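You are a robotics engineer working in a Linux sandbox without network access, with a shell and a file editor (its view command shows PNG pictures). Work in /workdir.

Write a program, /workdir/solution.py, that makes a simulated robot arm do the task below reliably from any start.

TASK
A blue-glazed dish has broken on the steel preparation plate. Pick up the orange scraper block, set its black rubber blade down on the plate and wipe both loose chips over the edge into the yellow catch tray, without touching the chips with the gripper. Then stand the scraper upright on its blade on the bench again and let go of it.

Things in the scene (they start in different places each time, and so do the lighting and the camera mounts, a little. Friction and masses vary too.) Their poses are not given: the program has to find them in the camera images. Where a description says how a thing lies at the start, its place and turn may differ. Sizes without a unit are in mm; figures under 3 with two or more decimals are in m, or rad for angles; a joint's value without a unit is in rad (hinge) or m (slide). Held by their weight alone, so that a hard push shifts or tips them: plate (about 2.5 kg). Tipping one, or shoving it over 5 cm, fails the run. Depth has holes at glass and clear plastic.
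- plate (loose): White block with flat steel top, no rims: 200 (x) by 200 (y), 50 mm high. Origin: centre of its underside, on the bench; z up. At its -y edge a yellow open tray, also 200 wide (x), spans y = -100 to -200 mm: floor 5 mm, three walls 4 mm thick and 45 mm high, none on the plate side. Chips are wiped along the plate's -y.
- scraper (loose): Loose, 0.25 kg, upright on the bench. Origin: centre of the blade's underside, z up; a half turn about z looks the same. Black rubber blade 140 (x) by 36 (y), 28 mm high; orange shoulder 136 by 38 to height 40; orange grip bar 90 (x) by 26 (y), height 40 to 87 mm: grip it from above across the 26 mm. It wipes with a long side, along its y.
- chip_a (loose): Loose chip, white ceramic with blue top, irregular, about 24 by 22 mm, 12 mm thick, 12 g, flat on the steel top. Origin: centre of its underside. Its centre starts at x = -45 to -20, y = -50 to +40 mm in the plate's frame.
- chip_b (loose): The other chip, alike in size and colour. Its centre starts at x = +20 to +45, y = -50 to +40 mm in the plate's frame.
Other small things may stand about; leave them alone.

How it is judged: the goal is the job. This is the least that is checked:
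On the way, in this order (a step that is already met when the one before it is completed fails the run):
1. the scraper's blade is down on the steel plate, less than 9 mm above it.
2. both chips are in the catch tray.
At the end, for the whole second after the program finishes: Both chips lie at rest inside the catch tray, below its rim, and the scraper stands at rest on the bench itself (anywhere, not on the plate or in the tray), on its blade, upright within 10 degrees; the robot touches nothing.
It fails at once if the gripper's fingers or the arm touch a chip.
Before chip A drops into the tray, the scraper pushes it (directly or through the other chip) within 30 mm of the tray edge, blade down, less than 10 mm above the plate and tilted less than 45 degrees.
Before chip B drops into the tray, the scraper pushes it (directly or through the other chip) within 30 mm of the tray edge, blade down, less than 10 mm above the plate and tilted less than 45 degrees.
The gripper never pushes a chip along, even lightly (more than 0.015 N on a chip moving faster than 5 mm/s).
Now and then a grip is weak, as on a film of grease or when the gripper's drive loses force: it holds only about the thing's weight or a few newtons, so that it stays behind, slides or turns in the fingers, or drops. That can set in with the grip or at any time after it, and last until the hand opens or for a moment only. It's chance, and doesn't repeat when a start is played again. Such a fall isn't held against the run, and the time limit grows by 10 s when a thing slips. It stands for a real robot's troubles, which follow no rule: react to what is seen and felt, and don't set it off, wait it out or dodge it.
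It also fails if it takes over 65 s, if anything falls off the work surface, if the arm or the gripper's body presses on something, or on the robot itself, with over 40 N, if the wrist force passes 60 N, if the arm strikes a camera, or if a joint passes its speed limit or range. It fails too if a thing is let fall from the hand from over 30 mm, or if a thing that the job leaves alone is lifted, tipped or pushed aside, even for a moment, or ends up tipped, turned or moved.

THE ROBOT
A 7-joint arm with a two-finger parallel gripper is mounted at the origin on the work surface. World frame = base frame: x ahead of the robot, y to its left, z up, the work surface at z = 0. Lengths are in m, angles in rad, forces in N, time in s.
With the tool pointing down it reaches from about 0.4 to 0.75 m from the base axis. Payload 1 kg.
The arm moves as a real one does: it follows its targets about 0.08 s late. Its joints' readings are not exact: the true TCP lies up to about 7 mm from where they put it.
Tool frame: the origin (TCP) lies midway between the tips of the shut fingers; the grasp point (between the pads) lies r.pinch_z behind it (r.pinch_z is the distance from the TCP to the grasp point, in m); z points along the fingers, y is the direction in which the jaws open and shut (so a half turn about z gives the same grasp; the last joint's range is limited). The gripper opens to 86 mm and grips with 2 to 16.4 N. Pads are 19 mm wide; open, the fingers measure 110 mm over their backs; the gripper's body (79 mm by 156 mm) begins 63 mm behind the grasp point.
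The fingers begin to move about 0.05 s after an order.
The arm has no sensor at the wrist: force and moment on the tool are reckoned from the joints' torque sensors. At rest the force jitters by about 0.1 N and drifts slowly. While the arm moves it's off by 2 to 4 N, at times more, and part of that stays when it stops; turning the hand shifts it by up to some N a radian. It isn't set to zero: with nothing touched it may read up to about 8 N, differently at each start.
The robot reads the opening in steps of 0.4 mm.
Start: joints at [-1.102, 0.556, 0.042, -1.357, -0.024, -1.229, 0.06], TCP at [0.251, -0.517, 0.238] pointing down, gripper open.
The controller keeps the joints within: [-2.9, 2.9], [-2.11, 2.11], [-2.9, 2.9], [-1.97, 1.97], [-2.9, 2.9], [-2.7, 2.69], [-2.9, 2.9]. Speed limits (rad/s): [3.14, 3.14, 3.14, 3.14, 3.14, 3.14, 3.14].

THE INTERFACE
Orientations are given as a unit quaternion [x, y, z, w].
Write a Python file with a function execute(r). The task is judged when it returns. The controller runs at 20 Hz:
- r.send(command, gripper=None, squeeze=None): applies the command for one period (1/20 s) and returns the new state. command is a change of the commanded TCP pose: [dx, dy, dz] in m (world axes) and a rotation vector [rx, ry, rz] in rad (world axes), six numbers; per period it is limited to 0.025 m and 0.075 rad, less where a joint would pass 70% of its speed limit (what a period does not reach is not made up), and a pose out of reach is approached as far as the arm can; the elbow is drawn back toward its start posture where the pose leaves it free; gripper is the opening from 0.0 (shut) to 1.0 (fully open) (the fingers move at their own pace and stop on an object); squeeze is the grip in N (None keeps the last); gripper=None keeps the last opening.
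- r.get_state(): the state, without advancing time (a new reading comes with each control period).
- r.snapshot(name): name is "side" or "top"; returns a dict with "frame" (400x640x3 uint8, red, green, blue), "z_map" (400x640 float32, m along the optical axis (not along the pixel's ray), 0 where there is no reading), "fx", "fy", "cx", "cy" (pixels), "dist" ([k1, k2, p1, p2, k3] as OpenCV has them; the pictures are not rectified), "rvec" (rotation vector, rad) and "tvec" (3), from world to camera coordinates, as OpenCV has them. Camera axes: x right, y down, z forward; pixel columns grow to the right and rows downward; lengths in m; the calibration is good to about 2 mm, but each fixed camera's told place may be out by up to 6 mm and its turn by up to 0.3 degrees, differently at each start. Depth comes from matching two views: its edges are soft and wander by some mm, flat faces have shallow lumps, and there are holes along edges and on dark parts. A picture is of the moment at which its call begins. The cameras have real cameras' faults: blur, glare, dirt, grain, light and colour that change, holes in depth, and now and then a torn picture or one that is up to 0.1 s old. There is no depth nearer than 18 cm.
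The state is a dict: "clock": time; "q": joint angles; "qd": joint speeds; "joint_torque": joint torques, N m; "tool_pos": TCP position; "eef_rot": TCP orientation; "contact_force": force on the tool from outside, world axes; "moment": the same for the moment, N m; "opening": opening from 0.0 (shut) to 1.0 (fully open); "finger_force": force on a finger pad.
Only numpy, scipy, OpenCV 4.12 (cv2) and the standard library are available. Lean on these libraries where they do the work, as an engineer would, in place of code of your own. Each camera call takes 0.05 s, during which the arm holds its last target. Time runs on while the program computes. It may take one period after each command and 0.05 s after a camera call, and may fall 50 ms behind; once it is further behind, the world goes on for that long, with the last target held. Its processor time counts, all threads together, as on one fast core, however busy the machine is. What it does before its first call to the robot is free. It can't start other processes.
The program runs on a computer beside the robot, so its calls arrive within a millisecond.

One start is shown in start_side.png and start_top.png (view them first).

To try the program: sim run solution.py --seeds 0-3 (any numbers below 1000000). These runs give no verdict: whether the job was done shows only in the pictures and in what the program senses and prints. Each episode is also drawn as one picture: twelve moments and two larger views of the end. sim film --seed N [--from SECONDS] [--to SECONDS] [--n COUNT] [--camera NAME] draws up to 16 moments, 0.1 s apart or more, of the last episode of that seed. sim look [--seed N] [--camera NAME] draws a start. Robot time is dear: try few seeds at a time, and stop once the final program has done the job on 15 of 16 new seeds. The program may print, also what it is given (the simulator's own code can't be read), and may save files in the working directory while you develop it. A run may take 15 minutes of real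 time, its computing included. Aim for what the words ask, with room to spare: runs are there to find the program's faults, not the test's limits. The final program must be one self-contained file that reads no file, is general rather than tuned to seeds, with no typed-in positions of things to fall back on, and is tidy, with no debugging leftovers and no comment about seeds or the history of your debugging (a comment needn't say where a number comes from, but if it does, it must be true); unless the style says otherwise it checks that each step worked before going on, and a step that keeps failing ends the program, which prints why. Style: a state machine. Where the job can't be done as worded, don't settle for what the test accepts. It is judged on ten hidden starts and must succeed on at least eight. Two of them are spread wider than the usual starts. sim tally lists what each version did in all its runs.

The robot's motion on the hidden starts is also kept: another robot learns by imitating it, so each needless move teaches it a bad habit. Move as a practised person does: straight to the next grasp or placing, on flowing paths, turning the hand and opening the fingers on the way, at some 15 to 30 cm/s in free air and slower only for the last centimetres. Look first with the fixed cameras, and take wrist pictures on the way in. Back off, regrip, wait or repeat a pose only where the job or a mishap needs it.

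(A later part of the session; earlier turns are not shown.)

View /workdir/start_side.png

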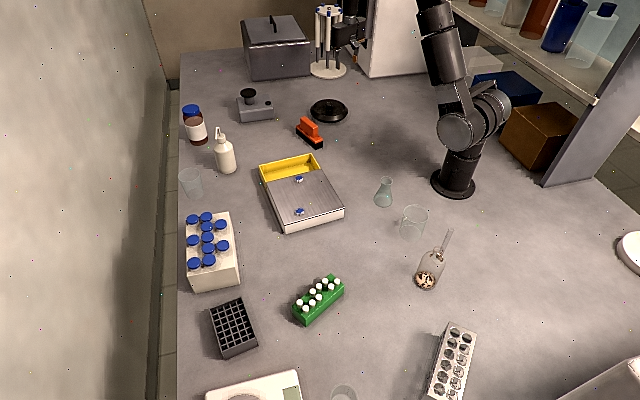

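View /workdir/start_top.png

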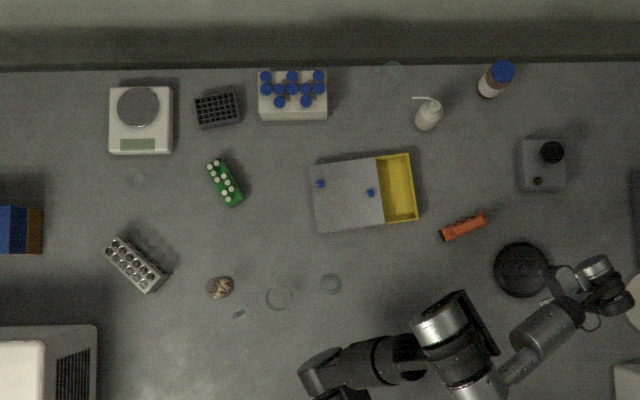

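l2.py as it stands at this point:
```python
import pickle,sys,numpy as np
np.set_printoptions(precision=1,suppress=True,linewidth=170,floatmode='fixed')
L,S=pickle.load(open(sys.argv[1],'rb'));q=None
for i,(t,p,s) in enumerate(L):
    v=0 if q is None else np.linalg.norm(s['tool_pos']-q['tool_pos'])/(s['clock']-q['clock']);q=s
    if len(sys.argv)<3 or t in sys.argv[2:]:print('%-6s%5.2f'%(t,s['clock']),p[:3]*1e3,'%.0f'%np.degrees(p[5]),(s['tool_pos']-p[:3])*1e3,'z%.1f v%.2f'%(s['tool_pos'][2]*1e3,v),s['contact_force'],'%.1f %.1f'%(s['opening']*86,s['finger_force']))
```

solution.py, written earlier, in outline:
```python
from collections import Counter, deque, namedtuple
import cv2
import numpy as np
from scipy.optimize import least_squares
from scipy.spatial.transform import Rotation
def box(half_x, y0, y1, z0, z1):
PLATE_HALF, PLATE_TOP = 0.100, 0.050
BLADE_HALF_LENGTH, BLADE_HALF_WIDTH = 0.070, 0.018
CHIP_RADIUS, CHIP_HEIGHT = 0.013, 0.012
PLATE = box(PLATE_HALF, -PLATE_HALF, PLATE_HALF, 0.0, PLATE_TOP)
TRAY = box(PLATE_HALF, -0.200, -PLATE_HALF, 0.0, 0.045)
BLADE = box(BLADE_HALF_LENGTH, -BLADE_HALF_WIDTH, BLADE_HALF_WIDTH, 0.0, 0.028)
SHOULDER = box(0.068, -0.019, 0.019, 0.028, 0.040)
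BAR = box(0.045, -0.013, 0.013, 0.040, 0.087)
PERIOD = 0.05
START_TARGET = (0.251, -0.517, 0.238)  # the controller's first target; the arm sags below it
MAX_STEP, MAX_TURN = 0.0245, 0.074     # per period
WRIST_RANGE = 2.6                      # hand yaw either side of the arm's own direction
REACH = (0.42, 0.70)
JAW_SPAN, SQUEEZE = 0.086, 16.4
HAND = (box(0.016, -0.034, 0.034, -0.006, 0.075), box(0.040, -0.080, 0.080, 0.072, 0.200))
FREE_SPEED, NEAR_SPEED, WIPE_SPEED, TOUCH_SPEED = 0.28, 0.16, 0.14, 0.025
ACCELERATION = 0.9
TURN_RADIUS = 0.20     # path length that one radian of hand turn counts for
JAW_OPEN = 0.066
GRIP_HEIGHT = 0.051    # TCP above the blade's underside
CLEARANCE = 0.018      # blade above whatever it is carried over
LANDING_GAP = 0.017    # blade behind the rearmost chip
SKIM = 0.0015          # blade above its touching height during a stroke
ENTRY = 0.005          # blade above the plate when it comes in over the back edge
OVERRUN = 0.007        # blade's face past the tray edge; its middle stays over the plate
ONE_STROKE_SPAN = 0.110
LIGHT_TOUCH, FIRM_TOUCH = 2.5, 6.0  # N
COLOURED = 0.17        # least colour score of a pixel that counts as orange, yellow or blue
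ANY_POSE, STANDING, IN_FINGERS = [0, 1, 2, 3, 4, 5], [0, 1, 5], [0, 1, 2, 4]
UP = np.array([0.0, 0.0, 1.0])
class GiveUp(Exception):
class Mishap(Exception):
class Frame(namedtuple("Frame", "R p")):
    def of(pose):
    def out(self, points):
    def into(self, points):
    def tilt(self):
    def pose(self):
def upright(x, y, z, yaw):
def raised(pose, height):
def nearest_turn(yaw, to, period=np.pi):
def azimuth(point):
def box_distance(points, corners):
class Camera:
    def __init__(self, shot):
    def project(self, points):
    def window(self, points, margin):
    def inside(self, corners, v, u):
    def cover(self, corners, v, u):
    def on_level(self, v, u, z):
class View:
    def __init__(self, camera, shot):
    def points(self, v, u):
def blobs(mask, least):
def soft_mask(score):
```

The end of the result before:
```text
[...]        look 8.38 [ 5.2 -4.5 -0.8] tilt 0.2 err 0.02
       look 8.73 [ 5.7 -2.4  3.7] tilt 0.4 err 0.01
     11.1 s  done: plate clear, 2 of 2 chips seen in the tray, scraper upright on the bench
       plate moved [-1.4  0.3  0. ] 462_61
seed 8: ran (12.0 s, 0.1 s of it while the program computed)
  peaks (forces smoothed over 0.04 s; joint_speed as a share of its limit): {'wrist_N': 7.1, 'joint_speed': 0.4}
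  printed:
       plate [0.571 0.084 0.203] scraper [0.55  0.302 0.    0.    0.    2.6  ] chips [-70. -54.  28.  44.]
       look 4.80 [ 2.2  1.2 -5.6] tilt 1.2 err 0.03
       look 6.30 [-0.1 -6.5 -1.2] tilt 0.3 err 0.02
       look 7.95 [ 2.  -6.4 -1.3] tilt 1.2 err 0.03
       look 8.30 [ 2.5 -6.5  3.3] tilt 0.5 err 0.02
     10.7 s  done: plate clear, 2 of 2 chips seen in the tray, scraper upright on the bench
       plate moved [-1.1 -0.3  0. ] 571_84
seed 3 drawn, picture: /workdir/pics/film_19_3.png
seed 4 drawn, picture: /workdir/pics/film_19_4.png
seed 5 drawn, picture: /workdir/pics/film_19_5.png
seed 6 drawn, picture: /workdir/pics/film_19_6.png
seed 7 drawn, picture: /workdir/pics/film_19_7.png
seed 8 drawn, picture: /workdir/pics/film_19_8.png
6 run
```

```bash
cd /workdir; cat > v4.py <<'E'
from solution import *
import pickle,sys
rows=[]
for f in sys.argv[1:]:
    L,S=pickle.load(open(f'data/r{f}.pkl','rb'));C={n:Camera(next(o for m,s,o in S if m==n)) for n in('top','side')}
    pl=find_plate(View(C['top'],S[0][2]));row=[]
    sel=[x for x in S[2:-3]][-4:]+S[-3:-1]
    for n,s,o in sel:
        c=tuple(map(float,C[n].project((pl.out([0,-.12,.05]) if any(o is x[2] for x in S[-3:]) else s['tool_pos'])[None])[0]))
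        row.append(cv2.resize(cv2.getRectSubPix(o['frame'][...,::-1].copy(),(130,120),c),None,fx=2.2,fy=2.2,interpolation=cv2.INTER_CUBIC))
    rows.append(np.hstack(row))
cv2.imwrite('o1.png',np.vstack(rows))
E
python3 v4.py 615_-43 579_40 576_10 440_71 462_61 571_84;  python3 l2.py data/r462_61.pkl | sed -n 55,180p
```

View /workdir/o1.png

```text
carry  2.98 [ 455.4 -359.8   68.8] 20 [ -1.4   1.7 -15.2] z53.6 v0.05 [-2.0 -0.3 -3.7] 26.2 16.2
carry  3.03 [ 455.4 -359.5   76.5] 20 [ -3.3   2.8 -17.2] z59.3 v0.12 [-4.4  0.8 -4.6] 26.2 16.3
carry  3.08 [ 455.7 -356.6   83.3] 20 [ -3.2  -1.1 -14.8] z68.5 v0.19 [-3.1  0.7 -3.3] 26.2 16.3
carry  3.18 [ 456.4 -350.5   89.3] 20 [ 1.0 -8.7 -3.8] z85.5 v0.18 [-1.3 -1.5 -0.2] 26.2 16.2
carry  3.23 [ 457.4 -341.2   94.5] 19 [  0.7 -14.7  -6.5] z88.0 v0.08 [-1.4 -2.5 -3.0] 26.2 16.2
carry  3.28 [ 458.8 -329.1   98.9] 19 [ -2.6 -19.4  -6.7] z92.2 v0.17 [-3.1 -1.4 -3.2] 26.2 16.2
carry  3.33 [ 460.2 -315.9  102.1] 18 [ -2.8 -22.5  -3.8] z98.3 v0.24 [-4.5 -3.5 -2.3] 26.2 16.2
carry  3.38 [ 461.7 -302.4  104.5] 17 [ -0.3 -22.2  -1.1] z103.4 v0.30 [-2.7 -2.6 -0.7] 26.2 16.2
carry  3.43 [ 463.2 -288.9  106.5] 16 [  1.1 -19.6  -0.1] z106.4 v0.33 [-3.2  0.1 -2.0] 26.2 16.3
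carry  3.48 [ 464.7 -275.4  108.5] 16 [  1.4 -17.9  -0.3] z108.2 v0.31 [-2.3 -0.5 -2.1] 26.2 16.3
carry  3.53 [ 466.2 -261.9  110.5] 15 [  0.9 -17.8  -0.6] z109.9 v0.27 [-2.5 -0.1 -1.7] 26.2 16.3
carry  3.58 [ 467.7 -248.4  112.5] 14 [  0.3 -18.4  -0.5] z112.0 v0.26 [-3.6 -0.5 -2.5] 26.2 16.3
carry  3.63 [ 469.1 -234.9  114.4] 13 [  0.3 -18.7  -0.3] z114.1 v0.27 [-3.1  0.2 -3.5] 26.2 16.3
carry  3.68 [ 470.6 -221.4  116.2] 12 [  0.7 -18.4  -0.1] z116.1 v0.28 [-3.6 -0.4 -2.5] 26.2 16.3
carry  3.73 [ 472.1 -207.8  118.0] 12 [  0.9 -18.0   0.1] z118.1 v0.28 [-3.0 -1.1 -2.8] 26.2 16.3
carry  3.78 [ 473.6 -194.3  119.7] 11 [  0.9 -17.9   0.2] z119.9 v0.28 [-3.1 -1.6 -2.6] 26.2 16.3
carry  3.83 [ 475.1 -180.8  121.4] 10 [  0.8 -18.0   0.3] z121.7 v0.27 [-2.2  0.1 -2.6] 26.2 16.3
carry  3.88 [ 476.6 -167.2  123.0] 9 [  0.8 -18.0   0.5] z123.5 v0.27 [-2.8  0.3 -2.7] 26.2 16.3
carry  3.93 [ 478.1 -153.6  124.5] 8 [  0.8 -17.9   0.6] z125.1 v0.28 [-2.5 -1.2 -1.4] 26.2 16.3
carry  3.98 [ 479.6 -140.1  125.9] 8 [  0.9 -17.8   0.8] z126.7 v0.28 [-2.1  0.3 -2.5] 26.2 16.3
carry  4.03 [ 481.1 -126.5  127.2] 7 [  0.9 -17.7   1.0] z128.2 v0.28 [-1.9  0.2 -2.9] 26.2 16.3
carry  4.08 [ 482.6 -112.9  128.3] 6 [  0.9 -17.7   1.3] z129.6 v0.28 [-2.7 -0.4 -1.0] 26.2 16.3
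carry  4.13 [484.1 -99.3 129.2] 5 [  0.9 -17.7   1.6] z130.8 v0.28 [-3.4 -1.3 -2.8] 26.2 16.3
carry  4.18 [485.6 -85.6 129.9] 5 [  1.1 -17.6   1.9] z131.9 v0.28 [-2.4 -1.2 -1.7] 26.2 16.3
carry  4.23 [487.1 -72.0 130.5] 4 [  1.2 -17.6   2.2] z132.7 v0.28 [-2.8 -1.5 -1.5] 26.2 16.3
carry  4.28 [488.6 -58.4 130.9] 3 [  1.3 -17.5   2.4] z133.3 v0.28 [-1.7 -0.5 -1.4] 26.2 16.3
carry  4.33 [490.1 -44.7 131.1] 2 [  1.5 -17.4   2.6] z133.7 v0.28 [-2.4 -0.0 -3.2] 26.2 16.3
carry  4.38 [491.6 -31.1 131.2] 1 [  1.3 -17.3   2.7] z133.9 v0.28 [-1.4 -0.5 -2.8] 26.2 16.3
carry  4.43 [493.1 -17.5 131.2] 1 [  0.2 -17.1   2.6] z133.8 v0.28 [-0.3 -0.9 -2.2] 26.2 16.4
carry  4.48 [494.6  -3.8 131.2] -0 [ -1.4 -17.0   2.8] z134.0 v0.28 [-1.2 -1.0 -3.1] 26.2 16.4
carry  4.53 [496.1   9.8 131.2] -1 [ -2.5 -17.0   3.5] z134.6 v0.27 [-3.3  0.5 -1.7] 26.2 16.4
carry  4.58 [497.6  23.5 131.2] -2 [ -2.0 -17.1   4.6] z135.8 v0.28 [-3.3  0.0 -2.4] 26.2 16.4
carry  4.63 [499.1  37.1 131.2] -3 [ -1.1 -17.1   5.3] z136.5 v0.28 [-1.6  0.8 -1.4] 26.2 16.4
carry  4.68 [500.6  50.7 131.2] -3 [ -1.2 -17.0   5.4] z136.6 v0.28 [-0.7  0.5 -2.4] 26.2 16.4
carry  4.73 [502.1  64.4 131.2] -4 [ -1.7 -16.9   5.3] z136.4 v0.27 [-2.4 -1.2 -1.4] 26.2 16.4
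carry  4.78 [503.6  78.0 131.2] -5 [ -1.9 -16.9   5.2] z136.3 v0.27 [-2.0 -1.5 -0.9] 26.2 16.4
carry  4.83 [505.1  91.7 131.2] -6 [ -1.8 -16.9   5.2] z136.4 v0.27 [-1.9  0.5 -1.1] 26.2 16.4
carry  4.88 [506.6 105.3 131.2] -7 [ -1.8 -16.9   5.2] z136.4 v0.27 [-1.2 -0.6 -1.4] 26.2 16.4
carry  4.93 [508.1 119.0 131.2] -7 [ -1.9 -16.9   5.2] z136.4 v0.27 [-2.1 -1.7 -2.0] 26.2 16.4
carry  4.98 [509.6 132.6 131.0] -8 [ -2.1 -16.8   5.4] z136.3 v0.27 [-2.3 -0.3 -1.6] 26.2 16.4
carry  5.03 [511.1 146.0 130.3] -9 [ -2.1 -16.6   6.0] z136.2 v0.27 [-1.5 -1.5 -1.8] 26.2 16.4
carry  5.08 [512.4 157.5 129.0] -10 [ -1.7 -14.5   6.8] z135.8 v0.28 [-1.3  0.0 -0.6] 26.2 16.4
carry  5.13 [513.4 166.7 127.1] -10 [ -1.2 -10.4   7.7] z134.8 v0.27 [-2.1  0.4 -0.9] 26.2 16.4
carry  5.18 [514.1 173.4 124.3] -11 [-0.9 -5.8  8.7] z133.0 v0.23 [-1.7  1.3 -2.4] 26.2 16.4
carry  5.23 [514.5 176.9 120.7] -11 [-0.7 -1.3  9.9] z130.6 v0.17 [-2.1  0.0 -2.2] 26.2 16.4
carry  5.28 [514.5 177.3 116.3] -11 [-1.0  2.7 10.9] z127.2 v0.11 [-3.1  0.5 -0.8] 26.2 16.4
carry  5.33 [514.5 177.3 110.8] -11 [-0.8  4.3 11.8] z122.6 v0.10 [-2.7  0.3 -1.5] 26.2 16.4
carry  5.38 [514.5 177.3 107.4] -11 [ 1.3  3.4 10.2] z117.6 v0.11 [-1.5  0.5 -1.9] 26.2 16.4
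carry  5.43 [514.5 177.3 106.2] -11 [3.3 1.5 6.7] z112.9 v0.11 [ 1.1  0.2 -2.6] 26.2 16.4
carry  5.48 [514.5 177.3 106.2] -11 [1.6 0.1 3.2] z109.3 v0.08 [-1.1 -0.3 -3.8] 26.2 16.4
enter  5.58 [514.3 176.2 106.2] -11 [0.3 2.6 1.5] z107.7 v0.03 [-2.9  1.0 -2.8] 26.2 16.4
enter  5.63 [513.7 173.1 106.2] -11 [2.2 5.3 2.0] z108.2 v0.03 [-1.3  0.1 -1.9] 26.2 16.4
enter  5.68 [513.1 169.7 106.2] -11 [2.5 7.1 1.1] z107.3 v0.04 [ 0.0  0.8 -1.1] 26.2 16.4
enter  5.73 [512.4 166.3 106.2] -11 [ 0.8  7.0 -1.0] z105.2 v0.10 [-0.9  1.0 -0.5] 26.2 16.4
enter  5.78 [511.8 162.8 106.2] -11 [-0.9  5.3 -2.8] z103.3 v0.12 [-1.5  0.8 -1.9] 26.2 16.4
enter  5.83 [511.1 159.4 106.2] -11 [-1.1  3.7 -3.3] z102.9 v0.10 [-2.1  0.2 -3.0] 26.2 16.4
enter  5.88 [510.5 155.9 106.2] -11 [-0.1  3.1 -2.4] z103.8 v0.08 [-0.5  0.1 -2.4] 26.2 16.4
enter  5.93 [509.8 152.5 106.2] -11 [ 0.8  3.5 -1.4] z104.8 v0.06 [-2.0 -0.0 -1.4] 26.2 16.4
enter  5.98 [509.2 149.1 106.2] -11 [ 1.0  4.0 -0.7] z105.5 v0.06 [-1.2 -0.5 -1.6] 26.2 16.4
enter  6.03 [508.8 146.8 106.2] -11 [ 0.5  3.0 -0.4] z105.8 v0.07 [-1.7 -0.7 -1.2] 26.2 16.4
enter  6.08 [508.7 146.4 106.2] -11 [-0.1 -0.0 -0.1] z106.1 v0.07 [-2.0 -0.2 -2.0] 26.2 16.4
enter  6.13 [508.7 146.4 106.5] -11 [-0.2 -2.3 -0.1] z106.4 v0.05 [-1.5 -0.9 -1.9] 26.2 16.4
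enter  6.18 [508.7 146.4 106.7] -11 [ 0.2 -2.3 -0.0] z106.6 v0.01 [-1.5  0.2 -2.4] 26.2 16.4
enter  6.23 [508.7 146.4 105.5] -11 [ 0.1 -0.8  1.3] z106.8 v0.03 [-1.7  0.3 -1.8] 26.2 16.4
enter  6.28 [508.7 146.4 104.3] -11 [ 0.0 -0.1  2.4] z106.6 v0.01 [-2.3  0.4 -1.7] 26.2 16.4
enter  6.33 [508.7 146.4 103.0] -11 [ 0.9 -0.8  3.4] z106.4 v0.02 [-1.6  0.2 -1.4] 26.2 16.4
enter  6.38 [508.7 146.4 101.8] -11 [ 1.6 -1.5  4.7] z106.4 v0.02 [-2.2 -0.6 -1.2] 26.2 16.4
enter  6.43 [508.7 146.4 100.5] -11 [ 1.6 -0.9  5.6] z106.2 v0.01 [-2.0 -0.4 -0.6] 26.2 16.4
enter  6.48 [508.7 146.4  99.3] -11 [1.7 0.2 5.9] z105.2 v0.03 [-1.9 -0.0 -0.1] 26.2 16.4
enter  6.53 [508.7 146.4  98.0] -11 [1.7 0.1 5.4] z103.4 v0.04 [-1.2  0.3 -0.5] 26.2 16.4
enter  6.58 [508.7 146.4  96.8] -11 [ 1.7 -0.9  4.7] z101.5 v0.04 [-0.8 -0.1  0.8] 26.2 16.4
enter  6.63 [508.7 146.4  95.5] -11 [ 1.9 -0.8  5.7] z101.2 v0.01 [-2.5  0.9 10.2] 26.2 16.4
wipe   6.68 [508.7 146.4 103.6] -11 [ 2.1 -0.5 -2.7] z100.9 v0.01 [-2.1  0.4 10.8] 26.2 16.4
wipe   6.78 [508.7 146.4 103.9] -11 [-0.4 -2.1 -3.2] z100.7 v0.03 [-1.5 -0.4  4.4] 26.2 16.4
wipe   6.83 [508.7 146.4 103.9] -11 [-1.8 -2.2 -3.2] z100.7 v0.03 [-0.5  0.1  0.4] 26.2 16.4
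wipe   6.88 [508.3 145.3 103.9] -11 [-1.4 -1.1 -3.1] z100.7 v0.00 [-0.1 -0.6  0.4] 26.2 16.4
wipe   6.93 [507.1 142.2 103.9] -11 [-0.4  2.0 -3.1] z100.8 v0.00 [-0.3 -0.7 -1.5] 26.2 16.4
wipe   6.98 [505.1 136.9 103.8] -11 [ 1.0  7.0 -2.4] z101.4 v0.02 [-0.7 -0.4 -1.3] 26.2 16.4
wipe   7.03 [502.8 130.3 103.4] -11 [ 2.6 12.2 -0.9] z102.6 v0.04 [-1.2  2.4 -1.9] 26.2 16.4
wipe   7.08 [500.9 123.6 102.8] -11 [ 2.7 13.8  0.5] z103.3 v0.11 [-0.5  1.4 -1.0] 26.2 16.4
wipe   7.13 [499.3 116.8 102.4] -11 [ 1.8 11.8  0.9] z103.2 v0.18 [-1.7  1.0 -1.5] 26.2 16.4
wipe   7.18 [497.8 109.9 102.4] -11 [1.3 9.0 0.4] z102.8 v0.20 [-1.8  0.2 -1.7] 26.2 16.4
wipe   7.23 [496.3 103.1 102.7] -11 [ 1.3  7.7 -0.1] z102.6 v0.17 [-2.3 -0.5 -1.4] 26.2 16.4
wipe   7.28 [494.8  96.2 102.8] -11 [1.4 8.0 0.1] z102.9 v0.13 [-1.3 -0.4 -2.4] 26.2 16.4
wipe   7.33 [493.5  89.4 102.6] -11 [1.7 8.7 0.7] z103.3 v0.12 [-0.8  0.8 -2.4] 26.2 16.4
wipe   7.38 [492.1  82.5 102.3] -11 [2.1 9.0 1.2] z103.5 v0.13 [-2.0  0.9 -0.4] 26.2 16.4
wipe   7.43 [490.7  75.6 102.2] -11 [2.2 8.7 1.1] z103.3 v0.15 [ 0.2  0.4 -1.3] 26.2 16.4
wipe   7.48 [489.4  68.8 102.3] -11 [1.9 8.2 0.7] z103.0 v0.15 [-2.0  0.3 -2.1] 26.2 16.4
wipe   7.53 [488.1  61.9 102.5] -11 [1.6 8.1 0.3] z102.8 v0.14 [-1.6 -1.0 -2.4] 26.2 16.4
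wipe   7.58 [486.8  55.0 102.6] -11 [1.6 8.2 0.4] z103.0 v0.14 [-1.7  0.1 -1.6] 26.2 16.4
wipe   7.63 [485.5  48.1 102.5] -11 [1.8 8.3 0.7] z103.2 v0.14 [-0.2  0.0 -1.4] 26.2 16.4
wipe   7.68 [484.2  41.3 102.4] -11 [2.0 8.4 0.9] z103.3 v0.14 [-1.7  0.4 -1.2] 26.2 16.4
wipe   7.73 [482.9  34.4 102.3] -11 [2.0 8.3 0.9] z103.2 v0.14 [-1.5  1.1 -1.7] 26.2 16.4
wipe   7.78 [481.6  27.5 102.4] -11 [1.9 8.3 0.7] z103.0 v0.14 [-0.4  0.5 -2.1] 26.2 16.4
wipe   7.83 [480.3  20.6 102.5] -11 [1.7 8.3 0.5] z103.0 v0.14 [-1.4  0.4 -2.8] 26.2 16.4
wipe   7.88 [479.0  13.8 102.5] -11 [1.7 8.4 0.5] z103.0 v0.14 [-1.9  0.0 -1.6] 26.2 16.4
wipe   7.93 [477.7   6.9 102.5] -11 [1.8 8.4 0.6] z103.1 v0.14 [-2.1  0.5 -2.7] 26.2 16.4
wipe   7.98 [476.4  -0.0 102.4] -11 [1.9 8.4 0.8] z103.2 v0.14 [-0.4 -0.1 -1.8] 26.2 16.4
wipe   8.03 [475.1  -6.9 102.4] -11 [1.9 8.4 0.7] z103.1 v0.14 [-0.6 -0.7 -2.1] 26.2 16.4
wipe   8.08 [473.8 -13.8 102.4] -11 [1.9 8.4 0.7] z103.1 v0.14 [-1.4  0.7 -2.6] 26.2 16.4
wipe   8.13 [472.5 -20.6 102.5] -11 [1.8 8.4 0.6] z103.1 v0.14 [-2.4 -0.5 -2.6] 26.2 16.4
wipe   8.18 [471.5 -25.9 102.5] -11 [1.5 6.8 0.6] z103.1 v0.14 [-1.8 -0.5 -2.7] 26.2 16.4
wipe   8.23 [470.9 -29.0 102.4] -11 [0.8 3.2 0.7] z103.2 v0.14 [-1.2 -1.7 -3.0] 26.2 16.4
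wipe   8.28 [470.7 -29.9 102.4] -11 [-0.0 -0.9  0.8] z103.2 v0.10 [-1.4 -2.4 -2.5] 26.2 16.4
wipe   8.33 [470.7 -29.9 102.4] -11 [-0.5 -2.8  0.8] z103.2 v0.04 [-1.7 -2.6 -1.3] 26.2 16.4
stow   8.43 [470.7 -29.9 103.5] -11 [ 0.2 -0.2 -0.5] z103.0 v0.03 [-1.7  0.2 -1.7] 26.2 16.4
stow   8.48 [470.7 -29.9 106.9] -11 [ 0.1 -0.7 -3.7] z103.2 v0.01 [-0.9 -1.0 -2.5] 26.2 16.4
stow   8.53 [470.7 -29.9 112.5] -11 [-1.4 -1.9 -7.7] z104.8 v0.05 [-0.1 -2.6 -1.9] 26.2 16.4
stow   8.58 [470.7 -29.9 120.2] -11 [ -4.5  -1.3 -11.7] z108.5 v0.10 [-2.0 -1.3 -2.5] 26.2 16.4
stow   8.63 [470.7 -30.2 127.7] -11 [ -5.6   0.1 -12.8] z115.0 v0.13 [-3.2 -0.4 -3.7] 26.2 16.4
stow   8.68 [470.0 -32.8 133.3] -11 [-3.0  2.8 -9.9] z123.4 v0.17 [-2.4  0.4 -2.6] 26.2 16.4
stow   8.78 [468.6 -38.6 137.3] -11 [ 1.4  6.8 -2.1] z135.2 v0.12 [-0.7 -0.8 -0.3] 26.2 16.4
stow   8.83 [466.4 -47.6 139.5] -11 [ 2.1 14.9 -3.5] z136.0 v0.04 [-0.5  3.0 -3.8] 26.2 16.4
stow   8.88 [463.5 -59.0 139.9] -11 [ 1.8 20.5 -2.1] z137.7 v0.14 [-2.5  2.5 -2.6] 26.2 16.4
stow   8.93 [460.3 -72.3 138.7] -11 [ 4.8 21.7  1.6] z140.3 v0.25 [-1.9  2.0 -1.4] 26.2 16.4
stow   8.98 [457.0 -85.7 136.5] -11 [ 7.9 20.1  5.0] z141.5 v0.30 [-0.2  1.0 -0.0] 26.2 16.4
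stow   9.03 [453.7 -99.1 133.9] -11 [ 7.6 18.6  6.3] z140.2 v0.31 [-0.7  0.4 -1.3] 26.2 16.4
stow   9.08 [ 450.4 -112.4  131.3] -11 [ 6.1 18.1  7.2] z138.5 v0.30 [-2.5  0.5 -2.7] 26.2 16.4
stow   9.13 [ 447.1 -125.8  128.6] -11 [ 6.1 18.0  8.7] z137.3 v0.28 [-1.8 -0.5 -1.1] 26.2 16.4
stow   9.18 [ 443.8 -139.0  125.6] -11 [ 7.5 17.6  9.8] z135.3 v0.28 [-0.7  0.1 -1.4] 26.2 16.4
stow   9.23 [ 440.6 -152.2  122.0] -11 [ 7.7 17.4 10.5] z132.5 v0.28 [-1.3 -0.4 -2.3] 26.2 16.4
stow   9.28 [ 437.5 -164.7  117.7] -11 [ 7.1 16.7 11.5] z129.1 v0.28 [-2.4 -0.8 -1.5] 26.2 16.4
stow   9.33 [ 434.9 -175.0  112.9] -11 [ 6.5 13.7 12.2] z125.2 v0.28 [-1.5 -0.6 -2.2] 26.2 16.4
stow   9.38 [ 433.1 -182.5  107.7] -11 [ 5.4  8.8 13.0] z120.6 v0.27 [-1.8 -1.2 -2.0] 26.2 16.4
stow   9.43 [ 431.9 -187.2  101.5] -11 [ 3.9  3.7 14.1] z115.6 v0.23 [-2.9 -1.5 -0.9] 26.2 16.4
stow   9.48 [ 430.9 -191.4   93.2] -11 [ 3.3  1.6 16.6] z109.7 v0.18 [-2.3 -0.7  0.1] 26.2 16.4
```

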